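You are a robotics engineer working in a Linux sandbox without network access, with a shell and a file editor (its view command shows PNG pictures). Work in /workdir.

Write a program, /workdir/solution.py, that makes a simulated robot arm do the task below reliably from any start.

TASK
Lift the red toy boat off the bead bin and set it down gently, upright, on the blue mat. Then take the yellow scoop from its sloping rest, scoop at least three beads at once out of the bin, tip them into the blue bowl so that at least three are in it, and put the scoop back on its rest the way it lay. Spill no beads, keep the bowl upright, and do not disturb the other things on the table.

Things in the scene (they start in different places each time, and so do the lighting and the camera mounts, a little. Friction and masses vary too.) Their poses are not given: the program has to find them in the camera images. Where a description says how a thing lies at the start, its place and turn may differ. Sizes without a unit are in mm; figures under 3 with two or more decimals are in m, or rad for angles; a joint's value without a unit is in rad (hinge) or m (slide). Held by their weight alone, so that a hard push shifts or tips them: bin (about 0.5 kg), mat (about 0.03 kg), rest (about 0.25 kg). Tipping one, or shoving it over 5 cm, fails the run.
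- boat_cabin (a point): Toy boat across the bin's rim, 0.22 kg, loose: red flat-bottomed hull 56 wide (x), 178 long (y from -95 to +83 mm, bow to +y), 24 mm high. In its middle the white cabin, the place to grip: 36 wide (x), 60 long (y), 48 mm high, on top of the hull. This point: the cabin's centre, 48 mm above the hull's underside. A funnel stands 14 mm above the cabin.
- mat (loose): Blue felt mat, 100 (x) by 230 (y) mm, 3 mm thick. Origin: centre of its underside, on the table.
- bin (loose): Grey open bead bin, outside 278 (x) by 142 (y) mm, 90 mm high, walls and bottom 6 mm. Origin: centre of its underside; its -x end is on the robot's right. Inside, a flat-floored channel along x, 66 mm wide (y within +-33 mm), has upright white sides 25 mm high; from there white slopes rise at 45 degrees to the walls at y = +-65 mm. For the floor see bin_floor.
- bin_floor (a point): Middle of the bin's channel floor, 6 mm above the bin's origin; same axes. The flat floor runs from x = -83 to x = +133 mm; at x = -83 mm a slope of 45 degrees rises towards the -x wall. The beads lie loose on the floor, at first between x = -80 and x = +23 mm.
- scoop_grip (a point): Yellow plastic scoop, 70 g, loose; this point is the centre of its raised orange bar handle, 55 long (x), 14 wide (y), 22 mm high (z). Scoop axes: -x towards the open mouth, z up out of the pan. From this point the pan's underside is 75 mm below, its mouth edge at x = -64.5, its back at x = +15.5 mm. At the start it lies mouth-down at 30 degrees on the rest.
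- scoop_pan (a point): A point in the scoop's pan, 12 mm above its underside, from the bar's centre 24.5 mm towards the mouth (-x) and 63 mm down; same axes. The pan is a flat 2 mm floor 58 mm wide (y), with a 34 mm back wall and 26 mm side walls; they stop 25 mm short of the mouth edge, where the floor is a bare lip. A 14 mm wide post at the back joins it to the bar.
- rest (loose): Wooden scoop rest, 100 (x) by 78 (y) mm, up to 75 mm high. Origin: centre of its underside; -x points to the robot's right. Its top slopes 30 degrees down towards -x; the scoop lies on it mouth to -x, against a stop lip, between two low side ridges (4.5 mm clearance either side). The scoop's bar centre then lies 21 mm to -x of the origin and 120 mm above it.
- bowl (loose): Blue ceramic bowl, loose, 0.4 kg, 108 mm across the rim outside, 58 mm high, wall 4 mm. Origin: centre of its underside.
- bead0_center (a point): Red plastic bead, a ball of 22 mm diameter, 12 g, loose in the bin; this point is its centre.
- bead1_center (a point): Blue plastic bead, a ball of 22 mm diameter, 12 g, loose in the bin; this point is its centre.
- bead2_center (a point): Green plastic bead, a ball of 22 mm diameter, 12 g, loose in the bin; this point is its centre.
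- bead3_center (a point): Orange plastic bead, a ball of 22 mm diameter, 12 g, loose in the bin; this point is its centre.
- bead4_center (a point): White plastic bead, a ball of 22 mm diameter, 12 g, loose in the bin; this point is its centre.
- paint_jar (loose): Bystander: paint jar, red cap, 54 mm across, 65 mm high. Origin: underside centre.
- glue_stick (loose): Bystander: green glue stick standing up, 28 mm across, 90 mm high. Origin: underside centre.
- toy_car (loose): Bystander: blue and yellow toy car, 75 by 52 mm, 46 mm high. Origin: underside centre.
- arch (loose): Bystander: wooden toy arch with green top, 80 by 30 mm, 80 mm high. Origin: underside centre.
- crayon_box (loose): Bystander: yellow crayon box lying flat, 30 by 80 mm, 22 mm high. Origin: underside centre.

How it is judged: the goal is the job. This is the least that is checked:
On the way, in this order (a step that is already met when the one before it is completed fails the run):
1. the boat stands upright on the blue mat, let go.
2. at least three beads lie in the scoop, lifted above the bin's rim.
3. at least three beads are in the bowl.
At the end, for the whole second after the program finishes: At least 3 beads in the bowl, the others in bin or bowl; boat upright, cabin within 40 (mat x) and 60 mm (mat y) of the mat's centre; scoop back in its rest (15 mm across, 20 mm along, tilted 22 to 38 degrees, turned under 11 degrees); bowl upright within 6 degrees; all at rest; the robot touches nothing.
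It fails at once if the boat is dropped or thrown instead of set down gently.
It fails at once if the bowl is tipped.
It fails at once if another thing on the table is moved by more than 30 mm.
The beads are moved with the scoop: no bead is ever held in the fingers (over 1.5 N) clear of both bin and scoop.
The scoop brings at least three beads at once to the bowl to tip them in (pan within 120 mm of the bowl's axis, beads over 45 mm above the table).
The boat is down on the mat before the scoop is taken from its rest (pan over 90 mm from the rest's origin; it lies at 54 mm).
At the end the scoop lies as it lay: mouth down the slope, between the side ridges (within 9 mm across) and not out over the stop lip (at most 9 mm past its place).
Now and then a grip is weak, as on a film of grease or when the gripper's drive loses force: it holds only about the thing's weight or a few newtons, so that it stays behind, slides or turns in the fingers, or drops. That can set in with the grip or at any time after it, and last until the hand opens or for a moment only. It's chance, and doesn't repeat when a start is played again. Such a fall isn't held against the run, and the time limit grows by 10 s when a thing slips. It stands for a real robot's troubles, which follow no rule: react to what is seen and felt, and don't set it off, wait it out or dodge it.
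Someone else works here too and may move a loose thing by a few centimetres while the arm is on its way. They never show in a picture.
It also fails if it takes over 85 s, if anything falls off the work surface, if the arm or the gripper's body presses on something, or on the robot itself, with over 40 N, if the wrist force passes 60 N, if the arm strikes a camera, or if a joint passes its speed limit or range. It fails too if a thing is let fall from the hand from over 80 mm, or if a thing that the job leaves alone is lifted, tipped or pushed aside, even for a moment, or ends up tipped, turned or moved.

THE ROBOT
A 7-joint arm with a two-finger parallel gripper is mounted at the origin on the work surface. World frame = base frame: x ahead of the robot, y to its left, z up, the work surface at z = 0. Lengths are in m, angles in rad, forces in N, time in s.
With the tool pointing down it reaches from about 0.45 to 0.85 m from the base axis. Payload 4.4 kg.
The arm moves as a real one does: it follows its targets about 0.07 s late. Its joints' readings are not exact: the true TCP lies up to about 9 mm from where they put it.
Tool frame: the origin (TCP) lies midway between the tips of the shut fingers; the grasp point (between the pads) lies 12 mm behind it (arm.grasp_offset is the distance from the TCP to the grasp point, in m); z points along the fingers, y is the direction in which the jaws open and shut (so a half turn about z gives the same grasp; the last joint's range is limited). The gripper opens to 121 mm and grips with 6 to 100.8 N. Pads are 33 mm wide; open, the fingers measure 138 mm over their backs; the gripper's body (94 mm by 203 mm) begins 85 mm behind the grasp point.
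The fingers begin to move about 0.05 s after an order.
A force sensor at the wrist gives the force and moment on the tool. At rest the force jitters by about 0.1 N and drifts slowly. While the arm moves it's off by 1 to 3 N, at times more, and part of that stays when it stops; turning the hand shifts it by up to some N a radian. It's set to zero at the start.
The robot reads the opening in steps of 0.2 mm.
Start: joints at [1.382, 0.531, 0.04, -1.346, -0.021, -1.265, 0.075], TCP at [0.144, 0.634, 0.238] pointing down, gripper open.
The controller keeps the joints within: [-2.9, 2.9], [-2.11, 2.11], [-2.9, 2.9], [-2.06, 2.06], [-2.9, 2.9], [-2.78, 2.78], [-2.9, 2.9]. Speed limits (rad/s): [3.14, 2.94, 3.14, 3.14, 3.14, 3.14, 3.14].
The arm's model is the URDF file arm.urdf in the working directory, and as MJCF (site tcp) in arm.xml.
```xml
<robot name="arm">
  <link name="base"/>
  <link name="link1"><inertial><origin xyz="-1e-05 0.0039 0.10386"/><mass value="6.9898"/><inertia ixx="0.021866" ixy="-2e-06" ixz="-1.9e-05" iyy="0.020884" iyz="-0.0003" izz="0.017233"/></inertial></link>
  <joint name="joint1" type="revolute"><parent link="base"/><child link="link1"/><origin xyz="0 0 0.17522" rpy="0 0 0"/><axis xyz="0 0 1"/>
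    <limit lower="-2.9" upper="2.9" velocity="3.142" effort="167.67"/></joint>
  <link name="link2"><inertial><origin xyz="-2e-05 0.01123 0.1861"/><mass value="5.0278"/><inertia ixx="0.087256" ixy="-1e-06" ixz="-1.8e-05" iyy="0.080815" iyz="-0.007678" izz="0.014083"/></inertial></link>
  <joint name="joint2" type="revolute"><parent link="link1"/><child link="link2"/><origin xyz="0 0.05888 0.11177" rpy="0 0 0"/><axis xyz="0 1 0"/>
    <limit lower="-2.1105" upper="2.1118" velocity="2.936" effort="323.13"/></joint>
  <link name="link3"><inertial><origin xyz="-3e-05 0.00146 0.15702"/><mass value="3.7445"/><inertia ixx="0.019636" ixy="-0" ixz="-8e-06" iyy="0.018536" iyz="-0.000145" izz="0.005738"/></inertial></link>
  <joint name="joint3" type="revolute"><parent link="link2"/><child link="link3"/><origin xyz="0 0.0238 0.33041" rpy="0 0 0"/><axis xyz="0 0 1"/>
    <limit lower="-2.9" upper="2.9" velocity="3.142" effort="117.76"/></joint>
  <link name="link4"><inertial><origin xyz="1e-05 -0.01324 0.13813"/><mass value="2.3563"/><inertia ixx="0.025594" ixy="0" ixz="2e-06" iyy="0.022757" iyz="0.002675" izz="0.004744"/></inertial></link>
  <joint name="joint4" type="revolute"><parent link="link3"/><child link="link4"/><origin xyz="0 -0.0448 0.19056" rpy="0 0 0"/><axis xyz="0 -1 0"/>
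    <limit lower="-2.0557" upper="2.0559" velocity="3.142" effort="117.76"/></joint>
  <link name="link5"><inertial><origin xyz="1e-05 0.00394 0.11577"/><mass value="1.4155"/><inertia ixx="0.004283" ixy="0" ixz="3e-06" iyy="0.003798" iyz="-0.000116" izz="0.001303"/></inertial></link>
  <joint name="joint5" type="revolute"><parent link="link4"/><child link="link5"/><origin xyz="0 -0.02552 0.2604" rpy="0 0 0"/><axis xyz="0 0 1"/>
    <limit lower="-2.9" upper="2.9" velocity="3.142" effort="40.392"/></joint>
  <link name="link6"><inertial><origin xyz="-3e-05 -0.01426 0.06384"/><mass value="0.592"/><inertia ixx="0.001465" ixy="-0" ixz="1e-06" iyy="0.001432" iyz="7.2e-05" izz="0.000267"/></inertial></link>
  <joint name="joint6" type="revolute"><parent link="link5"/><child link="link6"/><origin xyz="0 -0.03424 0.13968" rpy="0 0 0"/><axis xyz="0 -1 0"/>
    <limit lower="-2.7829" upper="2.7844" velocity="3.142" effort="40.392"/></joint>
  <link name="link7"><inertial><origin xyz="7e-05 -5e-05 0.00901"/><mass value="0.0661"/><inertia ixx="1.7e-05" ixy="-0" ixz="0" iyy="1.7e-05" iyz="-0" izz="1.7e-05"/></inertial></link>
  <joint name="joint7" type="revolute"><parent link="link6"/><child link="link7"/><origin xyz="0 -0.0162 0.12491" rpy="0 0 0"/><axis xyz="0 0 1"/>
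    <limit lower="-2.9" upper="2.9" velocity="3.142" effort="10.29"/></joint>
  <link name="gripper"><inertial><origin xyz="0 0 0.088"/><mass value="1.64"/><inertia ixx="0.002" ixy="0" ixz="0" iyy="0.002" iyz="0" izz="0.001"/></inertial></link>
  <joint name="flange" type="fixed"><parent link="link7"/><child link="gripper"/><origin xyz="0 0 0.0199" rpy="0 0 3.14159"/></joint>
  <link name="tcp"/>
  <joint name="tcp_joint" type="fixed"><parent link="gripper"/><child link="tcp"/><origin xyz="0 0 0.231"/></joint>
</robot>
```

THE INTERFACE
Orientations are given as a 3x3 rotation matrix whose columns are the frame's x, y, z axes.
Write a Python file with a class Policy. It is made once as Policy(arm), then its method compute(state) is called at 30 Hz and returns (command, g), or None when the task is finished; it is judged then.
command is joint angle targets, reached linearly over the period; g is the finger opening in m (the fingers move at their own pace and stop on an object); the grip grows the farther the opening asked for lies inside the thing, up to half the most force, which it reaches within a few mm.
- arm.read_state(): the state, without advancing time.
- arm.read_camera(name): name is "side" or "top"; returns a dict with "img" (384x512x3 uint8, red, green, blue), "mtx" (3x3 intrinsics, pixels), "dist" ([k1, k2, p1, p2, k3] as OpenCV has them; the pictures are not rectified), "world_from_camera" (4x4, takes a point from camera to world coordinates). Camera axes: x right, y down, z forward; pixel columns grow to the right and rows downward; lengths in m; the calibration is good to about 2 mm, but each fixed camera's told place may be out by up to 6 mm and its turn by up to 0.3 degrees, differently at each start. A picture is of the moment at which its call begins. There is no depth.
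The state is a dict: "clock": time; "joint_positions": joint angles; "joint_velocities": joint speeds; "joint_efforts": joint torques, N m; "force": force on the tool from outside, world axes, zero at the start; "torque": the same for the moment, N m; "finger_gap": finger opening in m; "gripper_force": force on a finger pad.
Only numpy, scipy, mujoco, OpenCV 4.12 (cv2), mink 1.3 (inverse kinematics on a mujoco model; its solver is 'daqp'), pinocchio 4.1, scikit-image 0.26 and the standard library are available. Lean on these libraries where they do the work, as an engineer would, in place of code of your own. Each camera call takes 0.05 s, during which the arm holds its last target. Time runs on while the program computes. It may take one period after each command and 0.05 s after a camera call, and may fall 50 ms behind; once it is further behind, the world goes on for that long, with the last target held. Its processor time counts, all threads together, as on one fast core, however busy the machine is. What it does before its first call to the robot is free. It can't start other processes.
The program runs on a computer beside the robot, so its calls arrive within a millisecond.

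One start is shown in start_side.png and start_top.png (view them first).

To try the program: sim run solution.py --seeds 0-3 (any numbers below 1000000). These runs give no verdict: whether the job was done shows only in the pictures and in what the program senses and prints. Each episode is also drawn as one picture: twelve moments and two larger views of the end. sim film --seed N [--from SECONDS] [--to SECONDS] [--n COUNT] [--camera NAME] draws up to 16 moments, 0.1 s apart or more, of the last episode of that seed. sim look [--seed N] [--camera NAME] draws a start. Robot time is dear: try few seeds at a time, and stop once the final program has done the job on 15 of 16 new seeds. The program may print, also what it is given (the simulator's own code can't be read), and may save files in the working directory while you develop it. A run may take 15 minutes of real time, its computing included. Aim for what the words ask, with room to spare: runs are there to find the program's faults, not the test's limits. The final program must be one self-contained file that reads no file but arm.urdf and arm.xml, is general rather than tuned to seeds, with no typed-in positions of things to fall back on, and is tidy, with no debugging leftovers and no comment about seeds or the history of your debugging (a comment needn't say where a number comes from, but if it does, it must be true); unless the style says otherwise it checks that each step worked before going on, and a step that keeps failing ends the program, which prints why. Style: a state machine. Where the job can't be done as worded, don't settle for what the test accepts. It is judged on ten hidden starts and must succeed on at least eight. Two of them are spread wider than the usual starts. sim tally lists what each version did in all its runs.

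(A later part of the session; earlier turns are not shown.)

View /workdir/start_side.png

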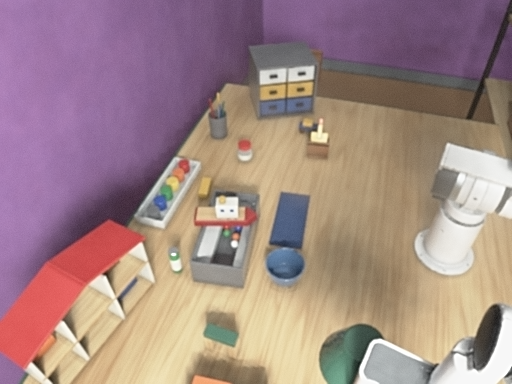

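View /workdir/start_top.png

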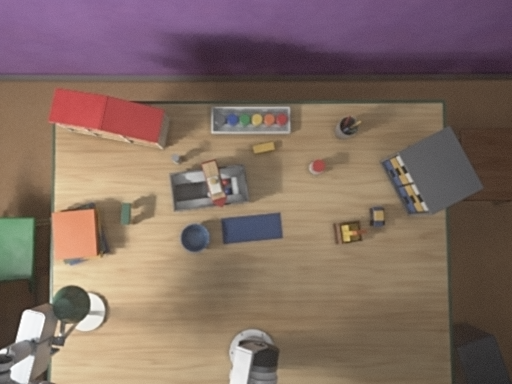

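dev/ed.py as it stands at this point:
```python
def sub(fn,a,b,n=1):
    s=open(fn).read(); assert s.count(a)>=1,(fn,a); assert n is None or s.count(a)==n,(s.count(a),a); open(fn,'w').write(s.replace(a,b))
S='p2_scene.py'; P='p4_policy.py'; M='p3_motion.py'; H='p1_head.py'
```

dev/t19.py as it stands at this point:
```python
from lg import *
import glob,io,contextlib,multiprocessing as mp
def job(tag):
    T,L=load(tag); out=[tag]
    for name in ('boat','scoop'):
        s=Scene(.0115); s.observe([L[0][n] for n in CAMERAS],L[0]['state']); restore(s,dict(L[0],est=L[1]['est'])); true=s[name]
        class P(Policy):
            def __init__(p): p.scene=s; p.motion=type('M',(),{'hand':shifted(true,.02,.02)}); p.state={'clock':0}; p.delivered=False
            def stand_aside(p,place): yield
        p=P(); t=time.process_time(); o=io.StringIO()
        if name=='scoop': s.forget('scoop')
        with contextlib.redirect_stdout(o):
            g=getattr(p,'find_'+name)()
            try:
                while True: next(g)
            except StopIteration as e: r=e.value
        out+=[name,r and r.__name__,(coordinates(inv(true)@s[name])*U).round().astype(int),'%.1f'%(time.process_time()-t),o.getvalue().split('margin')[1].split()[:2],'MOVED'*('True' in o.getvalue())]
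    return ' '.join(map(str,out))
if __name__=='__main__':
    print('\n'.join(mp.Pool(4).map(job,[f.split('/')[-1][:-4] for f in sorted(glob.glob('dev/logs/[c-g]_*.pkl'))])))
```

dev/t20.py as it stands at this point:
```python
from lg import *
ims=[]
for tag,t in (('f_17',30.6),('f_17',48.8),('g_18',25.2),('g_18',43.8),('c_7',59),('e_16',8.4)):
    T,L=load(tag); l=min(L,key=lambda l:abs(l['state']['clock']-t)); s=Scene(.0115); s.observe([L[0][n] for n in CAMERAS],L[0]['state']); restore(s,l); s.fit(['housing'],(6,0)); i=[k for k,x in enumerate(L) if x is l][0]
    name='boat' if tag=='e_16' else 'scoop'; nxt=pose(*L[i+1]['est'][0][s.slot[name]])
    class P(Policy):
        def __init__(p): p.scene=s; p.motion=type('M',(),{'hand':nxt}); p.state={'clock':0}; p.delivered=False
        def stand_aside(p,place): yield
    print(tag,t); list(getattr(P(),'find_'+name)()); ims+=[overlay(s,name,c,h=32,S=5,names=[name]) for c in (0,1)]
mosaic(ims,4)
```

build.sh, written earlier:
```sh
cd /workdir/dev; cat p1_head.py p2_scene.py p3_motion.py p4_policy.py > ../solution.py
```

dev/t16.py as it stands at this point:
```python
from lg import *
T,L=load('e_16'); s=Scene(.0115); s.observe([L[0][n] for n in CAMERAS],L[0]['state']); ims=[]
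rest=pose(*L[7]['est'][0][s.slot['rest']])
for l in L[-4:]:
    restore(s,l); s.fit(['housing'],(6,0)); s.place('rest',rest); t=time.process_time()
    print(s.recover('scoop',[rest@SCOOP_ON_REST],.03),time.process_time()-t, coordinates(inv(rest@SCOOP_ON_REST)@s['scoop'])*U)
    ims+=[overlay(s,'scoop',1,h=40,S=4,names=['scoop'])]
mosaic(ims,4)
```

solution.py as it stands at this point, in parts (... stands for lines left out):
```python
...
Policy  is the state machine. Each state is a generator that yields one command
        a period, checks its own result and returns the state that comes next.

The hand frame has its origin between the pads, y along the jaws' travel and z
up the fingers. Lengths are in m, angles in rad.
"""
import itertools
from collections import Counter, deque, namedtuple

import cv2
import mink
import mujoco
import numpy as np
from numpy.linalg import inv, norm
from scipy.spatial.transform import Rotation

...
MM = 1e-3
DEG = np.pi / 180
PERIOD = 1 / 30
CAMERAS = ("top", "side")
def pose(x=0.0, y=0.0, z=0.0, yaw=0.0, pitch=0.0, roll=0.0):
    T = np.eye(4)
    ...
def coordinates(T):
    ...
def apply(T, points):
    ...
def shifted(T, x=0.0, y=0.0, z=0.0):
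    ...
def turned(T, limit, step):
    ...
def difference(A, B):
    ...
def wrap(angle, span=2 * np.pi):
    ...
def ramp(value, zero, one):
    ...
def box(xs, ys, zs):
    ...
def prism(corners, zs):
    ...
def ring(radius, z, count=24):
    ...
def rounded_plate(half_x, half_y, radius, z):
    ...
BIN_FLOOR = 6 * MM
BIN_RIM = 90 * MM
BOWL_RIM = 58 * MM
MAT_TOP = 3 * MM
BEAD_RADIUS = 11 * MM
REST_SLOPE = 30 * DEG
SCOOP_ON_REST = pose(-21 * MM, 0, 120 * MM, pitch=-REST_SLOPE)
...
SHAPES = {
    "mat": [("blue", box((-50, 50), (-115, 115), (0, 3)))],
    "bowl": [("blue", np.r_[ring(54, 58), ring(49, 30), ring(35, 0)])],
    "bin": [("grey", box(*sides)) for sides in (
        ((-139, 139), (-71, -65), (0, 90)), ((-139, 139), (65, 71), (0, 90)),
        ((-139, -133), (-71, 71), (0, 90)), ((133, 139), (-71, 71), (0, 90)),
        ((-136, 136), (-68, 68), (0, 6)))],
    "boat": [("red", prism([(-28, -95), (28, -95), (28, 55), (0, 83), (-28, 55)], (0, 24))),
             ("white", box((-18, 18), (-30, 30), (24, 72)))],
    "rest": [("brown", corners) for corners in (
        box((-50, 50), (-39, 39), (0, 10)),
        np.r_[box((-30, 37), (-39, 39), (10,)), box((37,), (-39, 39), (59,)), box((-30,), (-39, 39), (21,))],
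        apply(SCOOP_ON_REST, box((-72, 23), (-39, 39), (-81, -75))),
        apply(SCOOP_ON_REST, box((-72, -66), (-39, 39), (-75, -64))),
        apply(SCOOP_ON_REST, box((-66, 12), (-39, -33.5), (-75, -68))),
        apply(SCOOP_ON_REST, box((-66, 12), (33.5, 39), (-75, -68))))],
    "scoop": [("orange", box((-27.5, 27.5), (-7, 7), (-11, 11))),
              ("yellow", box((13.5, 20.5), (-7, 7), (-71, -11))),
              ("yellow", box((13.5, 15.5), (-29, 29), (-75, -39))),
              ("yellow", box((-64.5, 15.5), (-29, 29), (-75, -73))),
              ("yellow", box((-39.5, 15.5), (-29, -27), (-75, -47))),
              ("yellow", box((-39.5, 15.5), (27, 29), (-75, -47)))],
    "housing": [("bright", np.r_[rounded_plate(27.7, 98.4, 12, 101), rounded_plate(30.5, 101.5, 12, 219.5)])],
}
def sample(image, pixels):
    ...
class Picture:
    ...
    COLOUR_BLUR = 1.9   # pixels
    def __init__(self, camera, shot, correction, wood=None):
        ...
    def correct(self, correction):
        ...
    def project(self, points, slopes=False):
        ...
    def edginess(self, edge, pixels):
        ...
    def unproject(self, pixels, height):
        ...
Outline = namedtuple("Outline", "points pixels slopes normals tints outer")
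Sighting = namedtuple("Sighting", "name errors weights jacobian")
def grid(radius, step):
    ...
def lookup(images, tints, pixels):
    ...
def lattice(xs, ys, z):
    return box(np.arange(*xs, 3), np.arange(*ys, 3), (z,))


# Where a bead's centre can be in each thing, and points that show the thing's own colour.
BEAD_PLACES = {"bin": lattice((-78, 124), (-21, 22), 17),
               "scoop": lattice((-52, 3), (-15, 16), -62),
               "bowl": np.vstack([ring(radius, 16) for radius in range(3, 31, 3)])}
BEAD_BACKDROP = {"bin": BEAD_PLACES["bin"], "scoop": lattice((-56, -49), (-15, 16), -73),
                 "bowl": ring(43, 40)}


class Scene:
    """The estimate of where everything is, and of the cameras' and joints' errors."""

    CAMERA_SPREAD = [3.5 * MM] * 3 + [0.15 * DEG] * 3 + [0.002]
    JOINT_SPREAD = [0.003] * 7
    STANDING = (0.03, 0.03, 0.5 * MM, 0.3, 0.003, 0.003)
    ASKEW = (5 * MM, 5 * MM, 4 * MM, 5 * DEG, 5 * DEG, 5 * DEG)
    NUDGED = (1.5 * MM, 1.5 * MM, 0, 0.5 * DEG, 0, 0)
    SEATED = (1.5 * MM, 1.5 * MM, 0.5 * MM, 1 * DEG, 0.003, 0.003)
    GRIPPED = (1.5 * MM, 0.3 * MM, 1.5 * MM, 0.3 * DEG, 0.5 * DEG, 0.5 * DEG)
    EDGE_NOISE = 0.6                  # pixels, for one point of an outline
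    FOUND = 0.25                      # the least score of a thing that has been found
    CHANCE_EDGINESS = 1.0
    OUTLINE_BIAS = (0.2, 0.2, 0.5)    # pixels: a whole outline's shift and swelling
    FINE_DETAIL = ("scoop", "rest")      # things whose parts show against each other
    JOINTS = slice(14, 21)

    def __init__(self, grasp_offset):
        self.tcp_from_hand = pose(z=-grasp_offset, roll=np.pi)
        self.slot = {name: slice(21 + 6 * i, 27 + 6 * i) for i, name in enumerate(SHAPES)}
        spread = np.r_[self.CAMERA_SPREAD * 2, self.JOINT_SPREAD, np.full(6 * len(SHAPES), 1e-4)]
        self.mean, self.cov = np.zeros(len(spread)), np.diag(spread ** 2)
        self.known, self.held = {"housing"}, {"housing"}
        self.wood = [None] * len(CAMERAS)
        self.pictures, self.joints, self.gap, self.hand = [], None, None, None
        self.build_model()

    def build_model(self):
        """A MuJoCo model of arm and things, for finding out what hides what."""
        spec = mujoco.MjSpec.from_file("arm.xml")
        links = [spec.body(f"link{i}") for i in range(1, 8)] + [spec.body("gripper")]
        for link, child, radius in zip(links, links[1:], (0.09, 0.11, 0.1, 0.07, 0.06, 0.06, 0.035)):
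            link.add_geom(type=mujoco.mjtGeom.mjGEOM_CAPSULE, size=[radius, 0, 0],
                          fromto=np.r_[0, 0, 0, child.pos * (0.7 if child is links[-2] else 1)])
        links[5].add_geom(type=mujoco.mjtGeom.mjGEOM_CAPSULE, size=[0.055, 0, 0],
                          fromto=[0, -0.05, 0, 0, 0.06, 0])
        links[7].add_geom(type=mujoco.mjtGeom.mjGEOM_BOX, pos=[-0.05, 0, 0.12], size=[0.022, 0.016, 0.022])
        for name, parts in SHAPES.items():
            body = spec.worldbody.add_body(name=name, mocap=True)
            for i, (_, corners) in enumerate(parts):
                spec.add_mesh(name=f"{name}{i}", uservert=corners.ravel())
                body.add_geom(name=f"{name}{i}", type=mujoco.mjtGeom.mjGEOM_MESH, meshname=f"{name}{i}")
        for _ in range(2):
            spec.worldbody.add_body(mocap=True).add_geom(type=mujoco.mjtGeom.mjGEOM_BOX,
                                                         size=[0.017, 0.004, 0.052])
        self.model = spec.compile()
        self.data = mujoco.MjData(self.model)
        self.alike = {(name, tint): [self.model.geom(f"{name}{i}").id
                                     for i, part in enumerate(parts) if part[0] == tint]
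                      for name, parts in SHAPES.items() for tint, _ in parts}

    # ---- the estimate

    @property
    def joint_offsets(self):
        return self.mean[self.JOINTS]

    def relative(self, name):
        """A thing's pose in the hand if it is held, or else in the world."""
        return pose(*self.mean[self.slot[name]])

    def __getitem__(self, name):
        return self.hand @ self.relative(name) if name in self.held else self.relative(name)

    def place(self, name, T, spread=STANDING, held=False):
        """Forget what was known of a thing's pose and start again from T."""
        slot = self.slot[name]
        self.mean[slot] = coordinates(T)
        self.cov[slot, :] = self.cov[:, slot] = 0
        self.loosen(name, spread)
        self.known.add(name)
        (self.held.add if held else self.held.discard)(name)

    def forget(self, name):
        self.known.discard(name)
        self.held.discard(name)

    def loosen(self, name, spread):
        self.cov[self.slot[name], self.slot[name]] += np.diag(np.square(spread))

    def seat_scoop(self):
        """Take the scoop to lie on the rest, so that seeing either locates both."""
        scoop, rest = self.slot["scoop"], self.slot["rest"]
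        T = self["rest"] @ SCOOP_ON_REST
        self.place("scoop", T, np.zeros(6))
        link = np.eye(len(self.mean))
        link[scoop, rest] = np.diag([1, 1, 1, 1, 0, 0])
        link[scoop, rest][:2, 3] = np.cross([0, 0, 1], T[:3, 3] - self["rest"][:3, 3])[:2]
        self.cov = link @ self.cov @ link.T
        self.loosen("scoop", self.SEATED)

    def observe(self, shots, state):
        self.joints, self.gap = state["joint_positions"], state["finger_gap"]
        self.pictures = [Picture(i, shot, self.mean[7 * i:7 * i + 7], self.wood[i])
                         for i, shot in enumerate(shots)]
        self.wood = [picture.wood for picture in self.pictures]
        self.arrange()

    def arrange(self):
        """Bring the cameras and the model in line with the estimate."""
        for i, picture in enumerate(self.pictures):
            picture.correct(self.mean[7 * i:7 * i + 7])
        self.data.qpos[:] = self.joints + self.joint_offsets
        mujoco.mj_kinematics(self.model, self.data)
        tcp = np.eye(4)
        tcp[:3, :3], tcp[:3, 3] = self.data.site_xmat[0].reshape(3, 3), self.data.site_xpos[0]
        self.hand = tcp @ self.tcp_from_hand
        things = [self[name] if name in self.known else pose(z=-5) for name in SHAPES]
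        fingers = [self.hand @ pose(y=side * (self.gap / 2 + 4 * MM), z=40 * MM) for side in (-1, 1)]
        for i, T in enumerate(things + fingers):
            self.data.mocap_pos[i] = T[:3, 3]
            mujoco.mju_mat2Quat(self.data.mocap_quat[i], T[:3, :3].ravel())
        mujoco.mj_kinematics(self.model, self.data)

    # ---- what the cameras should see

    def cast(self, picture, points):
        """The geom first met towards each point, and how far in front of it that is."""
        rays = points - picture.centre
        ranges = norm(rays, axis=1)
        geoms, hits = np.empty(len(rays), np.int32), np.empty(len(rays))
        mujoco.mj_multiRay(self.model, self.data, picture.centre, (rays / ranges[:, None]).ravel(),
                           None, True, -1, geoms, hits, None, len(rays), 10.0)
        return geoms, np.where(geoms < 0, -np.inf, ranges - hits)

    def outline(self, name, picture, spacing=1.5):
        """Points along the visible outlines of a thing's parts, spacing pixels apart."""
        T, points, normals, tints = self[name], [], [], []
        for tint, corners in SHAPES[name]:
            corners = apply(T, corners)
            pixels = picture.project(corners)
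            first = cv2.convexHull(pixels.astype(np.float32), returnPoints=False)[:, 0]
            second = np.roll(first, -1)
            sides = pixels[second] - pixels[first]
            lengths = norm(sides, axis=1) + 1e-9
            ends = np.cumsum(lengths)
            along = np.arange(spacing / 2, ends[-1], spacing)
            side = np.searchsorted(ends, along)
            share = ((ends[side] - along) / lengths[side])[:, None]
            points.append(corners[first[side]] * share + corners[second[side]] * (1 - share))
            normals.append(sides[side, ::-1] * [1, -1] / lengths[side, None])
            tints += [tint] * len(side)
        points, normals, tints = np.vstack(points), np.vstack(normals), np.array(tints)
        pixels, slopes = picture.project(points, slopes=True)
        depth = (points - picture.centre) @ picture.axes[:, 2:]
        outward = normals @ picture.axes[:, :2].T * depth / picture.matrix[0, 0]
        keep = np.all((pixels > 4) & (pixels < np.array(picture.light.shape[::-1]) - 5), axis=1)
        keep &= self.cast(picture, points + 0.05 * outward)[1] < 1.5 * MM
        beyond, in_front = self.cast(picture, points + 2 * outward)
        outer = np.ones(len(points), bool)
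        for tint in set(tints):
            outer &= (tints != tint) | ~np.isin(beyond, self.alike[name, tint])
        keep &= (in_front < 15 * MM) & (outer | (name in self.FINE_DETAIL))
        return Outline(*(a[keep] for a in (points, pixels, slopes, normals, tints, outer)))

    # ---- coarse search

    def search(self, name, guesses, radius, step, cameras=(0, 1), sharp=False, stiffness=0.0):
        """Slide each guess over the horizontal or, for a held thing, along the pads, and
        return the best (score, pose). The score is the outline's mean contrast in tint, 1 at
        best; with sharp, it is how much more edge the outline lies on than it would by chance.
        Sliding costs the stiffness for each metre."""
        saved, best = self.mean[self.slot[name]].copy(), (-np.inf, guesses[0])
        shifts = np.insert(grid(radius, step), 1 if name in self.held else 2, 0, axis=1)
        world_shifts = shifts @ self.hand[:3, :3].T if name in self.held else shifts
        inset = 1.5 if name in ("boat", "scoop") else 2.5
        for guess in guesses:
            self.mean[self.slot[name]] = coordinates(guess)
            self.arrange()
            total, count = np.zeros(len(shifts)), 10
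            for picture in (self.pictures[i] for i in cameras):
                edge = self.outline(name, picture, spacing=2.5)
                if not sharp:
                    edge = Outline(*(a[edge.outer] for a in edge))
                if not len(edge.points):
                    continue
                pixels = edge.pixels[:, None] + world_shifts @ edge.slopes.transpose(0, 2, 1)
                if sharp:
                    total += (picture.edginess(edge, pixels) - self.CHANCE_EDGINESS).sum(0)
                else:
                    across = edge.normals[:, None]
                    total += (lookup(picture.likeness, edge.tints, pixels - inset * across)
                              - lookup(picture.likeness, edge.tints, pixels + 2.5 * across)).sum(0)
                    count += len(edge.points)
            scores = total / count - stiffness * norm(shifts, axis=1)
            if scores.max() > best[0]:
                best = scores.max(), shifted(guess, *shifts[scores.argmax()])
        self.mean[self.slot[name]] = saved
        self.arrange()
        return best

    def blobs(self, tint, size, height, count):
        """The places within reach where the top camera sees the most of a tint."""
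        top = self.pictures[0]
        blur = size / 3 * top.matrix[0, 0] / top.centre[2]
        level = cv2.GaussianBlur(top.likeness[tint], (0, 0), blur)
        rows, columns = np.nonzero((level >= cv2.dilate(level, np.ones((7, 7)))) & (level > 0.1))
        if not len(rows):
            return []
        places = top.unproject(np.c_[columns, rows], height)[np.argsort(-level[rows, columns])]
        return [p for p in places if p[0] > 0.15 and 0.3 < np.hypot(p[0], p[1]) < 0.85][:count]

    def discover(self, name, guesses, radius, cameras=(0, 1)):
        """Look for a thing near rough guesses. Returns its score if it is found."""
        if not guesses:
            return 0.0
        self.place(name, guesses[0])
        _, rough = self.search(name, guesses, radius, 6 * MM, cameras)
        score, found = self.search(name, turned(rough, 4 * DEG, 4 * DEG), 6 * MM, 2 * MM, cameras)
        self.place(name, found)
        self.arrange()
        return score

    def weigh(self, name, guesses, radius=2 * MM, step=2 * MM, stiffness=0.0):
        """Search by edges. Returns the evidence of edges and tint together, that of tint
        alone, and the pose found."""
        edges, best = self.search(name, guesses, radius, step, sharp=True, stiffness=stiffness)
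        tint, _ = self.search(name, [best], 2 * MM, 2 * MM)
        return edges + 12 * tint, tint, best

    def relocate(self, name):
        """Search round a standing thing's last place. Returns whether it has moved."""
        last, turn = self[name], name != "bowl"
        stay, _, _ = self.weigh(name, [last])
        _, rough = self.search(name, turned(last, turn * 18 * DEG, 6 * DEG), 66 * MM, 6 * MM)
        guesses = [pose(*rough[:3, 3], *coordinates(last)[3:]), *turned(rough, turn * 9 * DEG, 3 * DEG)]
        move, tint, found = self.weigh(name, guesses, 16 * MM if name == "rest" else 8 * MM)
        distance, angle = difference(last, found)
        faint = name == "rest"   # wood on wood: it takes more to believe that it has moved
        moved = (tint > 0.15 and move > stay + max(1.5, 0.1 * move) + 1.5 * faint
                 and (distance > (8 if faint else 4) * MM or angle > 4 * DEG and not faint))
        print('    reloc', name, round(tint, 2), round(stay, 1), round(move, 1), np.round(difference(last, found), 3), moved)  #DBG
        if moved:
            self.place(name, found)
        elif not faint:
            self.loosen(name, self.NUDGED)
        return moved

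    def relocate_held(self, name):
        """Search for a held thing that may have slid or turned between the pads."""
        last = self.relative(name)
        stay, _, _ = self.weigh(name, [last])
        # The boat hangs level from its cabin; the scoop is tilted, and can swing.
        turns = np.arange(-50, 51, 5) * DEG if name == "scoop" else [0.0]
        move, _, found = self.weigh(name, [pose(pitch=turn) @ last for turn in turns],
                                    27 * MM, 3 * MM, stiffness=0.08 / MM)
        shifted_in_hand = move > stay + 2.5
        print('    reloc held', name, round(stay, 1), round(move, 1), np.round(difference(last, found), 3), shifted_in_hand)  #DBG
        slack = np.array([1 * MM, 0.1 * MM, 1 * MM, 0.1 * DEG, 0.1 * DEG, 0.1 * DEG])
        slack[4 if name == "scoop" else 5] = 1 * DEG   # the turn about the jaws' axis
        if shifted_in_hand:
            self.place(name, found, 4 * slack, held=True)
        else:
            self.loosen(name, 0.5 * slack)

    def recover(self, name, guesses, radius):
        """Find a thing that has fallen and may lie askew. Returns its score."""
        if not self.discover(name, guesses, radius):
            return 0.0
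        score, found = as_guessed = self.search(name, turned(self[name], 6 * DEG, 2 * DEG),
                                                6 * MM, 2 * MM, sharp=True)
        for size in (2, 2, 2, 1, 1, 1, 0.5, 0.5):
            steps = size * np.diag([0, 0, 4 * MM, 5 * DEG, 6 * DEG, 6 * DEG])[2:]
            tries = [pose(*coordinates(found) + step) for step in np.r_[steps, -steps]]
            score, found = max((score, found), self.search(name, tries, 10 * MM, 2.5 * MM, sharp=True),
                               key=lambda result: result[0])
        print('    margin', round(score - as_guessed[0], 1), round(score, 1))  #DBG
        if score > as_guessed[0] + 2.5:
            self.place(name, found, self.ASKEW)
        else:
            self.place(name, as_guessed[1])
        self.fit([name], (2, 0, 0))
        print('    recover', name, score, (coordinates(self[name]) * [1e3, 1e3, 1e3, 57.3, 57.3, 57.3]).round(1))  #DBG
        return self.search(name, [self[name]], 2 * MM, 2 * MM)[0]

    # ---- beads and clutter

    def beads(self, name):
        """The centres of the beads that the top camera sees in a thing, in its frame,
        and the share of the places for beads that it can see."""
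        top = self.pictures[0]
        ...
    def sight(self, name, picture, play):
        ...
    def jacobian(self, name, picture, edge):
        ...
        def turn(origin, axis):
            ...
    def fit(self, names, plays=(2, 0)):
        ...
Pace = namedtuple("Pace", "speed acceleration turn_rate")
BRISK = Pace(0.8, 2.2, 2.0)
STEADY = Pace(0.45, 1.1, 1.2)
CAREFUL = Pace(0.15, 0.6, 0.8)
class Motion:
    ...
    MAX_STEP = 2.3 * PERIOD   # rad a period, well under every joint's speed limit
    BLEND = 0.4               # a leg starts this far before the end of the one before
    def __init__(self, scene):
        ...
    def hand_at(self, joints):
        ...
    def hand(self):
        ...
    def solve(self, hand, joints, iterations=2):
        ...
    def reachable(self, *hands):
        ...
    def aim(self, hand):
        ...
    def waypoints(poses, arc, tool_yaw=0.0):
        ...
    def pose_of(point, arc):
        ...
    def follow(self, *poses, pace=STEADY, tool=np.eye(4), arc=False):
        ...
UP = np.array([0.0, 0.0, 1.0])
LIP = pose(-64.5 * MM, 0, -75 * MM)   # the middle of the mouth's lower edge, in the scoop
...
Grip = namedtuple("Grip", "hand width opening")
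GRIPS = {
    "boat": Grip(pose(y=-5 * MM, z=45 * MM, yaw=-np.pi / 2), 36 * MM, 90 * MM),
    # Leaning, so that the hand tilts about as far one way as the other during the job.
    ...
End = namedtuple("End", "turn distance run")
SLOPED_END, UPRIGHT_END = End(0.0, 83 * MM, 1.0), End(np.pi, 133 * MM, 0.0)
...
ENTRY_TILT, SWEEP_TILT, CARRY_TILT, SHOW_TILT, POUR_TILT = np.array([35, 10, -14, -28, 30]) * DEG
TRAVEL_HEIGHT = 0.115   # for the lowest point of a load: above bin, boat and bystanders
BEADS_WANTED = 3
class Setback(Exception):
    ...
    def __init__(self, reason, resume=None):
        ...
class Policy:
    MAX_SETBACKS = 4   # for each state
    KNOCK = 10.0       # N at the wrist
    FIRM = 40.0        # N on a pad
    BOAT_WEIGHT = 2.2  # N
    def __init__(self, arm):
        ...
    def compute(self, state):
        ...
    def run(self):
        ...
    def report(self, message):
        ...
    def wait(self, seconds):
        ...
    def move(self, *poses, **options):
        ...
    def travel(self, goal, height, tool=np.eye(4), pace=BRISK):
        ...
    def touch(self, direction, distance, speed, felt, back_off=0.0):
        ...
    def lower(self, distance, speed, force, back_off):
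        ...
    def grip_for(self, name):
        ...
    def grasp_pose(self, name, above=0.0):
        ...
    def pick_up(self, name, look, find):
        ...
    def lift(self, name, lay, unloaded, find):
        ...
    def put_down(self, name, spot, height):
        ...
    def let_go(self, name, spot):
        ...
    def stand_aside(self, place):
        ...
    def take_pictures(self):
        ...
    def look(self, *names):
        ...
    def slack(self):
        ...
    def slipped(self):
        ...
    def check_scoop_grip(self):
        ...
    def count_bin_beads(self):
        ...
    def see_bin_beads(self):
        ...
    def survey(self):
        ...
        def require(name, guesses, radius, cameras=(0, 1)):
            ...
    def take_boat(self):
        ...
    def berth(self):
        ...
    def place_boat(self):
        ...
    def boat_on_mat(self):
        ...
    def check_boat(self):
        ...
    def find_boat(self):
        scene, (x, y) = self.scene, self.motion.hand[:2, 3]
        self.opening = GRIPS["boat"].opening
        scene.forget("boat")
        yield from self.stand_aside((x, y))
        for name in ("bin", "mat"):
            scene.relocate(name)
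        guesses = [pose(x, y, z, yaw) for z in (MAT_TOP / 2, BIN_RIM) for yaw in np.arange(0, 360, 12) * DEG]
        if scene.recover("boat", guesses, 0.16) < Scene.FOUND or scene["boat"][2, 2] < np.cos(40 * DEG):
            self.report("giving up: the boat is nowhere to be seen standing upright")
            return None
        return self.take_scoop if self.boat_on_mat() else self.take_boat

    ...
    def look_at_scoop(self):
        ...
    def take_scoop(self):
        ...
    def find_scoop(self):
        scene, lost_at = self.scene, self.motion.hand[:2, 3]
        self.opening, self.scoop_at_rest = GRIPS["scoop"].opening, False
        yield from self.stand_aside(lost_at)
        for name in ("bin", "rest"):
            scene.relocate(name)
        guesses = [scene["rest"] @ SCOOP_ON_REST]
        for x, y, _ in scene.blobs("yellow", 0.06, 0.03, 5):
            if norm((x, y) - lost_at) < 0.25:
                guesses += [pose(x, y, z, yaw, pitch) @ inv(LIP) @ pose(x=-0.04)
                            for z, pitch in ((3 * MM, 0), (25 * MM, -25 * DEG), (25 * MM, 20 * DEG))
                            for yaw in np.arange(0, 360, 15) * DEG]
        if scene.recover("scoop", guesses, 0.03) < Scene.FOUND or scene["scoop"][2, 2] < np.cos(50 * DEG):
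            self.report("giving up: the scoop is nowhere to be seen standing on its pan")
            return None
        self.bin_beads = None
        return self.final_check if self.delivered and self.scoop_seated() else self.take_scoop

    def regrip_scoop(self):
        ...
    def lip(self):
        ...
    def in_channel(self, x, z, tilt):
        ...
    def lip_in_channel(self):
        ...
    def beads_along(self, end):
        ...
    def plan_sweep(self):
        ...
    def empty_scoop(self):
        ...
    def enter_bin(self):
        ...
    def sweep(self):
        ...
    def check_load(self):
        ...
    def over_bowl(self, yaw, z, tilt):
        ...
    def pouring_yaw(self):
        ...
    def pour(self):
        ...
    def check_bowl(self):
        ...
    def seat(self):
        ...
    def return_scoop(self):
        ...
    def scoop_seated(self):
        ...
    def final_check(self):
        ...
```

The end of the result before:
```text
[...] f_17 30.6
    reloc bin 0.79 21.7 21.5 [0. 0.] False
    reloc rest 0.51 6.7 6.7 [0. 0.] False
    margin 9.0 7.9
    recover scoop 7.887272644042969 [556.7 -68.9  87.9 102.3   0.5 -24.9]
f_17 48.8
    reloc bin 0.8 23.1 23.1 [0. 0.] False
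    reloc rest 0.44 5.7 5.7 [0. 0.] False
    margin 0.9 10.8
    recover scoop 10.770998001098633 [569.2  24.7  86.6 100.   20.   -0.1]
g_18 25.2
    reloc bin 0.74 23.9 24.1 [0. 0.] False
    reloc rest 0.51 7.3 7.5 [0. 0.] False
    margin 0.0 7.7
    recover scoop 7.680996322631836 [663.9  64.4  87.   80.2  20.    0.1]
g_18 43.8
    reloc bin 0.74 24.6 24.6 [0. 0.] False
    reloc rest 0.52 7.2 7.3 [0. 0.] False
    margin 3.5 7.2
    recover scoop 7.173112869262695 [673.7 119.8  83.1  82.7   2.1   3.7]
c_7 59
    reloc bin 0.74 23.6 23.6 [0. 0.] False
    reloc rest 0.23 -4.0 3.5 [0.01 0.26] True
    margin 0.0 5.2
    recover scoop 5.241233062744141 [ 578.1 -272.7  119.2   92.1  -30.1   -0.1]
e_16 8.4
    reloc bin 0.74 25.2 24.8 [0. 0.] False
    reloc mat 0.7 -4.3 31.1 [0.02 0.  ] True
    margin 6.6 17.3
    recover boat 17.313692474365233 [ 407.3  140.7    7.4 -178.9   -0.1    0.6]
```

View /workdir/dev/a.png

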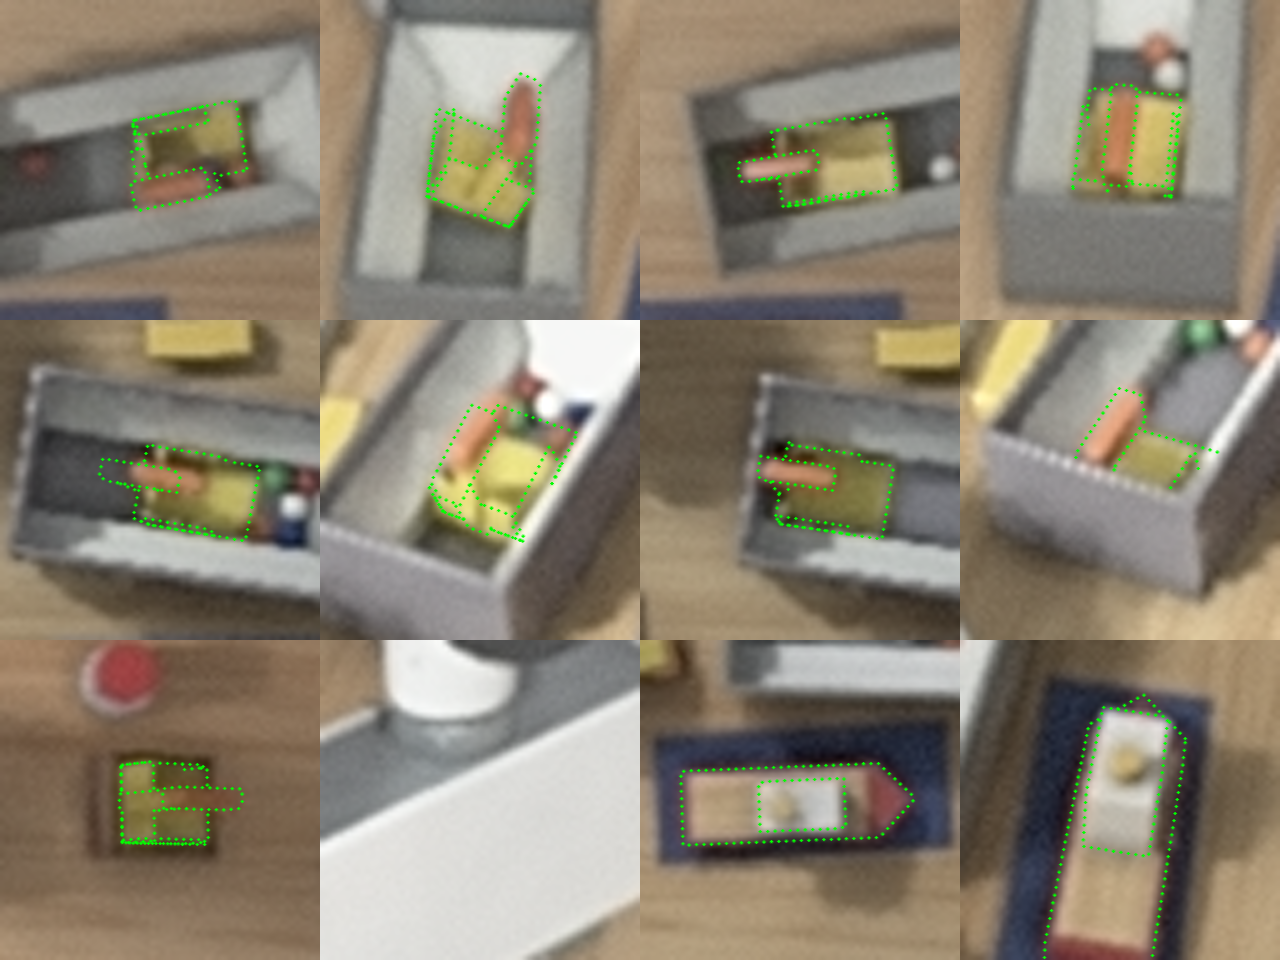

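```bash
cd /workdir/dev; python - <<'E'
from ed import *
s=open(S).read()
a=s.index("    def recover("); b=s.index("    # ---- beads and clutter")
s=s[:a]+'''    def recover(self, name, ways, radius):
        """Find a thing that has fallen, from a list of guesses for each way that it might
        lie, or else askew. Returns its score."""
        results = []
        for guesses in filter(None, ways):
            self.discover(name, guesses, radius)
            results.append(self.weigh(name, turned(self[name], 6 * DEG, 2 * DEG), 6 * MM))
        best = as_guessed = max(results, key=itemgetter(0))
        for size in (2, 2, 2, 1, 1, 1, 0.5, 0.5):
            steps = size * np.diag([0, 0, 4 * MM, 5 * DEG, 6 * DEG, 6 * DEG])[2:]
            tries = [pose(*coordinates(best[2]) + step) for step in np.r_[steps, -steps]]
            best = max(best, self.weigh(name, tries, 10 * MM, 2.5 * MM), key=itemgetter(0))
        print('    margin', round(best[0] - as_guessed[0], 1), round(best[0], 1), np.round([r[0] for r in results], 1))  #DBG
        if best[0] > as_guessed[0] + 2.5:
            self.place(name, best[2], self.ASKEW)
        else:
            self.place(name, as_guessed[2])
        self.fit([name], (2, 0, 0))
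        print('    recover', name, (coordinates(self[name]) * [1e3, 1e3, 1e3, 57.3, 57.3, 57.3]).round(1))  #DBG
        return self.search(name, [self[name]], 2 * MM, 2 * MM)[0]

'''+s[b:]
open(S,'w').write(s)
sub(H,'from collections import Counter, deque, namedtuple\n','from collections import Counter, deque, namedtuple\nfrom operator import itemgetter\n')
sub(P,'''        guesses = [pose(x, y, z, yaw) for z in (MAT_TOP / 2, BIN_RIM) for yaw in np.arange(0, 360, 12) * DEG]
        if scene.recover("boat", guesses, 0.16)''','''        ways = [[pose(x, y, z, yaw) for yaw in np.arange(0, 360, 12) * DEG] for z in (MAT_TOP / 2, BIN_RIM)]
        if scene.recover("boat", ways, 0.16)''')
sub(P,'''        guesses = [scene["rest"] @ SCOOP_ON_REST]
        for x, y, _ in scene.blobs("yellow", 0.06, 0.03, 5):
            if norm((x, y) - lost_at) < 0.25:
                guesses += [pose(x, y, z, yaw, pitch) @ inv(LIP) @ pose(x=-0.04)
                            for z, pitch in ((3 * MM, 0), (25 * MM, -25 * DEG), (25 * MM, 20 * DEG))
                            for yaw in np.arange(0, 360, 15) * DEG]
        if scene.recover("scoop", guesses, 0.03)''','''        places = [p[:2] for p in scene.blobs("yellow", 0.06, 0.03, 5) if norm(p[:2] - lost_at) < 0.25]
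        scoop_from_pan = inv(LIP @ pose(x=0.04))
        ways = [[pose(x, y, z, yaw, pitch) @ scoop_from_pan for x, y in places for yaw in np.arange(0, 360, 15) * DEG]
                for z, pitch in ((BIN_FLOOR, 0), (25 * MM, -25 * DEG), (20 * MM, 20 * DEG))]
        ways.append([scene["rest"] @ SCOOP_ON_REST])
        if scene.recover("scoop", ways, 0.03)''')
sub('t16.py','[rest@SCOOP_ON_REST],.03','[[rest@SCOOP_ON_REST]],.03')
E
sh build.sh; python t19.py; python t16.py; python t20.py
```

View /workdir/dev/a.png

```bash
cd /workdir; python -c "
import cv2,numpy as np,pickle
a=cv2.imread('start_top.png');b=cv2.imread('start_side.png');print(a.shape,b.shape)
cv2.imwrite('dev/b.png',np.hstack([cv2.resize(x,(768,576)) for x in (a,b)]))
d=pickle.load(open('dev/starts/s1.pkl','rb'))
for n in ('top','side'): print(d[n][0]['world_from_camera'].round(2))"
```

View /workdir/dev/b.png

```text
c_4 boat take_boat [0 0 0 0 0 0] 1.2 ['0.7', '11.6']  scoop take_scoop [0 0 0 0 0 0] 1.0 ['0.0', '15.9'] 
c_5 boat take_boat [ 0  0  0 -1  0  0] 1.2 ['0.6', '12.2']  scoop take_scoop [-1  0 -1  1  0 -1] 1.2 ['3.2', '22.4'] 
c_6 boat take_boat [1 1 0 0 0 0] 1.3 ['1.0', '11.8']  scoop take_scoop [-1  0  0  0  0  0] 1.0 ['1.1', '18.6'] 
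c_7 boat take_boat [1 0 0 0 0 0] 1.3 ['0.1', '13.4']  scoop take_scoop [0 0 0 0 0 0] 1.1 ['1.7', '17.1'] 
d_10 boat take_boat [0 0 0 0 0 0] 1.3 ['0.1', '11.4']  scoop take_scoop [0 0 0 0 0 0] 1.1 ['0.5', '17.3'] 
d_11 boat take_boat [1 1 0 0 0 0] 1.4 ['0.5', '12.7']  scoop take_scoop [0 0 0 0 0 0] 1.0 ['0.0', '17.6'] 
d_12 boat take_boat [0 0 0 0 0 0] 1.4 ['0.0', '16.3']  scoop take_scoop [ 0  0  0  0 -1  0] 1.2 ['2.8', '23.6'] 
d_13 boat take_boat [1 0 0 0 0 0] 1.4 ['0.3', '10.6']  scoop take_scoop [0 0 0 0 0 0] 1.0 ['0.2', '19.1'] 
d_14 boat take_boat [-1  0  0  0  0  0] 1.3 ['0.3', '12.2']  scoop take_scoop [0 0 0 0 0 0] 1.0 ['1.4', '17.7'] 
d_15 boat take_boat [-1  0  0  0  0  0] 1.1 ['0.1', '11.4']  scoop take_scoop [ 0 -1  0  0  0  0] 0.9 ['2.1', '19.5'] 
d_8 boat take_boat [1 0 0 0 0 0] 1.4 ['0.0', '15.2']  scoop take_scoop [0 0 0 0 0 0] 1.1 ['1.2', '18.7'] 
d_9 boat take_boat [0 0 0 0 0 0] 1.3 ['0.8', '13.0']  scoop take_scoop [ 2  0  1 -1  1  1] 0.9 ['4.0', '20.5'] 
e_16 boat take_boat [0 0 0 0 0 0] 1.3 ['0.5', '14.6']  scoop take_scoop [ 0  0  0  0 -1  0] 0.9 ['3.7', '22.0'] 
f_17 boat take_boat [0 0 0 0 0 0] 1.3 ['0.3', '15.0']  scoop take_scoop [0 0 0 0 0 0] 1.2 ['1.1', '18.2'] 
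g_18 boat take_boat [0 0 0 0 0 0] 1.3 ['1.4', '15.8']  scoop take_scoop [0 0 0 0 0 0] 0.9 ['2.5', '16.8'] 
    margin 4.2 15.6 [11.4]
    recover scoop [537.6 261.5 127.9 101.  -15.8   0.2]
0.5537815923276155 0.34997382 [-3.05  4.59 10.95 -0.29 14.1   0.2 ]
    margin 3.7 15.1 [11.5]
    recover scoop [536.9 264.  131.5 101.2 -15.9   0.7]
0.5520964083464249 0.3240572099999999 [ 1.    4.7  12.8  -0.1  14.02  0.74]
    margin 4.4 15.7 [11.3]
    recover scoop [537.4 262.1 128.5 101.6 -15.8   0.5]
0.5502602064863165 0.3228173000000001 [-2.21  4.64 11.15  0.31 14.04  0.74]
    margin 4.4 15.6 [11.2]
    recover scoop [537.3 262.5 129.2 101.3 -15.8   0.6]
0.5543529141333795 0.3024083799999999 [-1.45  4.67 11.57 -0.03 14.04  0.73]
f_17 30.6
    reloc bin 0.79 21.7 21.5 [0. 0.] False
    reloc rest 0.51 6.7 6.7 [0. 0.] False
    margin 5.4 9.1 [ 2.4  0.1  3.6 -3.7]
    recover scoop [556.9 -67.8  83.3 103.5   5.  -24.3]
f_17 48.8
    reloc bin 0.8 23.1 23.1 [0. 0.] False
    reloc rest 0.44 5.7 5.7 [0. 0.] False
    margin 0.3 17.7 [11.3  9.5 17.4 -3.4]
    recover scoop [569.7  23.5  81.9 100.1  20.   -0.1]
g_18 25.2
    reloc bin 0.74 23.9 24.1 [0. 0.] False
    reloc rest 0.51 7.3 7.5 [0. 0.] False
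    margin 1.2 17.4 [16.2 12.2 12.9 -4.8]
    recover scoop [662.3  41.6  81.4  76.3   0.    0.1]
g_18 43.8
    reloc bin 0.74 24.6 24.6 [0. 0.] False
    reloc rest 0.52 7.2 7.3 [0. 0.] False
    margin 0.0 14.5 [14.5  7.9 10.5 -2.3]
    recover scoop [673.4 116.7  81.2  79.2   0.1   0.1]
c_7 59
    reloc bin 0.74 23.6 23.6 [0. 0.] False
    reloc rest 0.23 -4.0 3.5 [0.01 0.26] True
    margin 0.2 12.2 [ 5.3  4.5  2.9 12. ]
    recover scoop [ 578.1 -272.7  119.2   92.1  -30.1   -0.1]
e_16 8.4
    reloc bin 0.74 25.2 24.8 [0. 0.] False
    reloc mat 0.7 -4.3 31.1 [0.02 0.  ] True
    margin 7.0 23.5 [16.5  5.6]
    recover boat [ 407.3  140.7    7.4 -178.9   -0.1    0.6]
```

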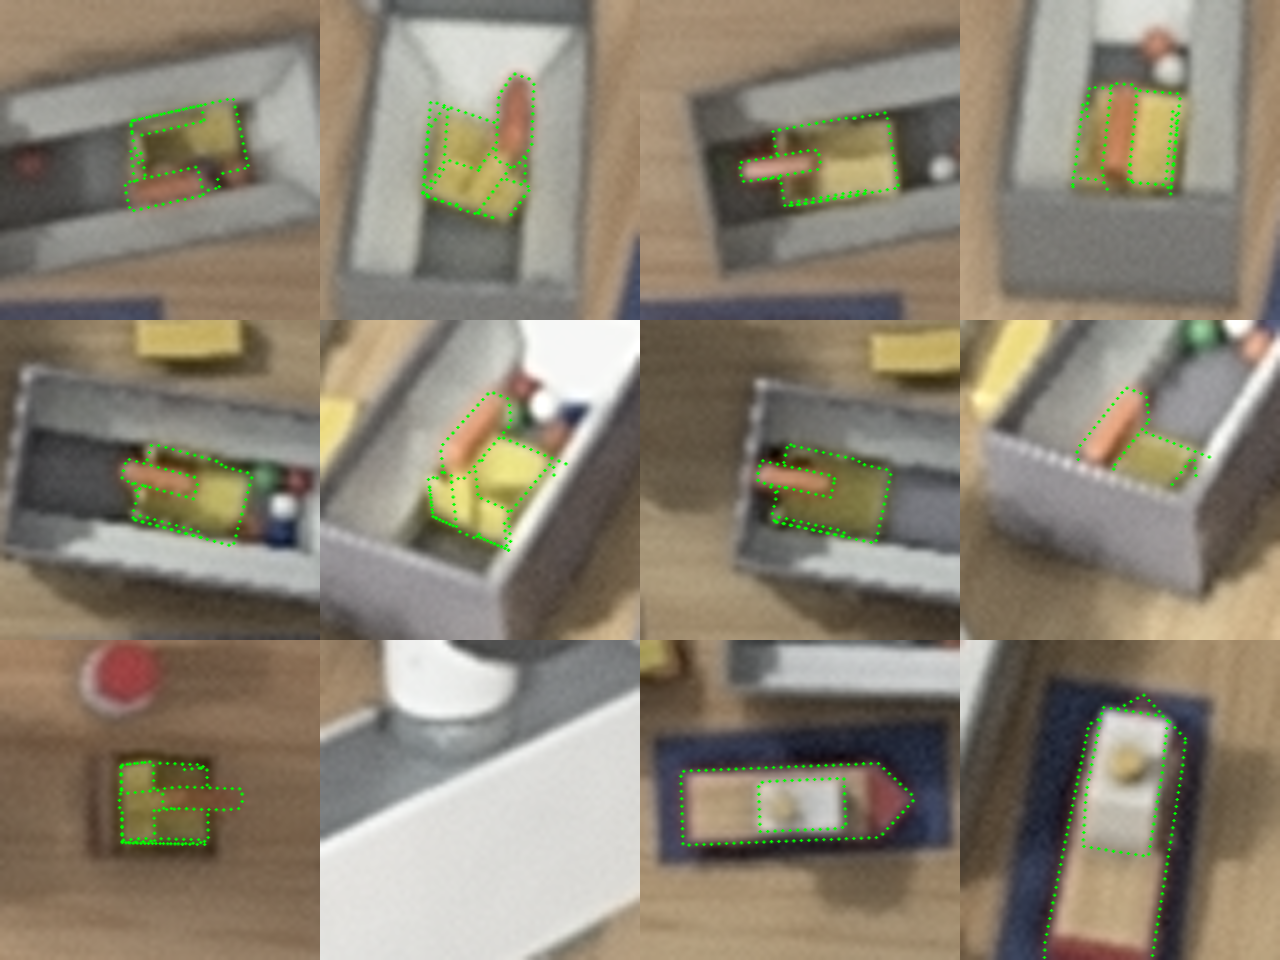

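```text
(384, 512, 3) (384, 512, 3)
[[-0.02 -1.    0.07  0.46]
 [-1.    0.02  0.    0.  ]
 [-0.   -0.07 -1.    1.85]
 [ 0.    0.    0.    1.  ]]
[[-0.96 -0.17  0.2   0.33]
 [-0.26  0.67 -0.69  0.86]
 [-0.02 -0.72 -0.69  0.96]
 [ 0.    0.    0.    1.  ]]
```

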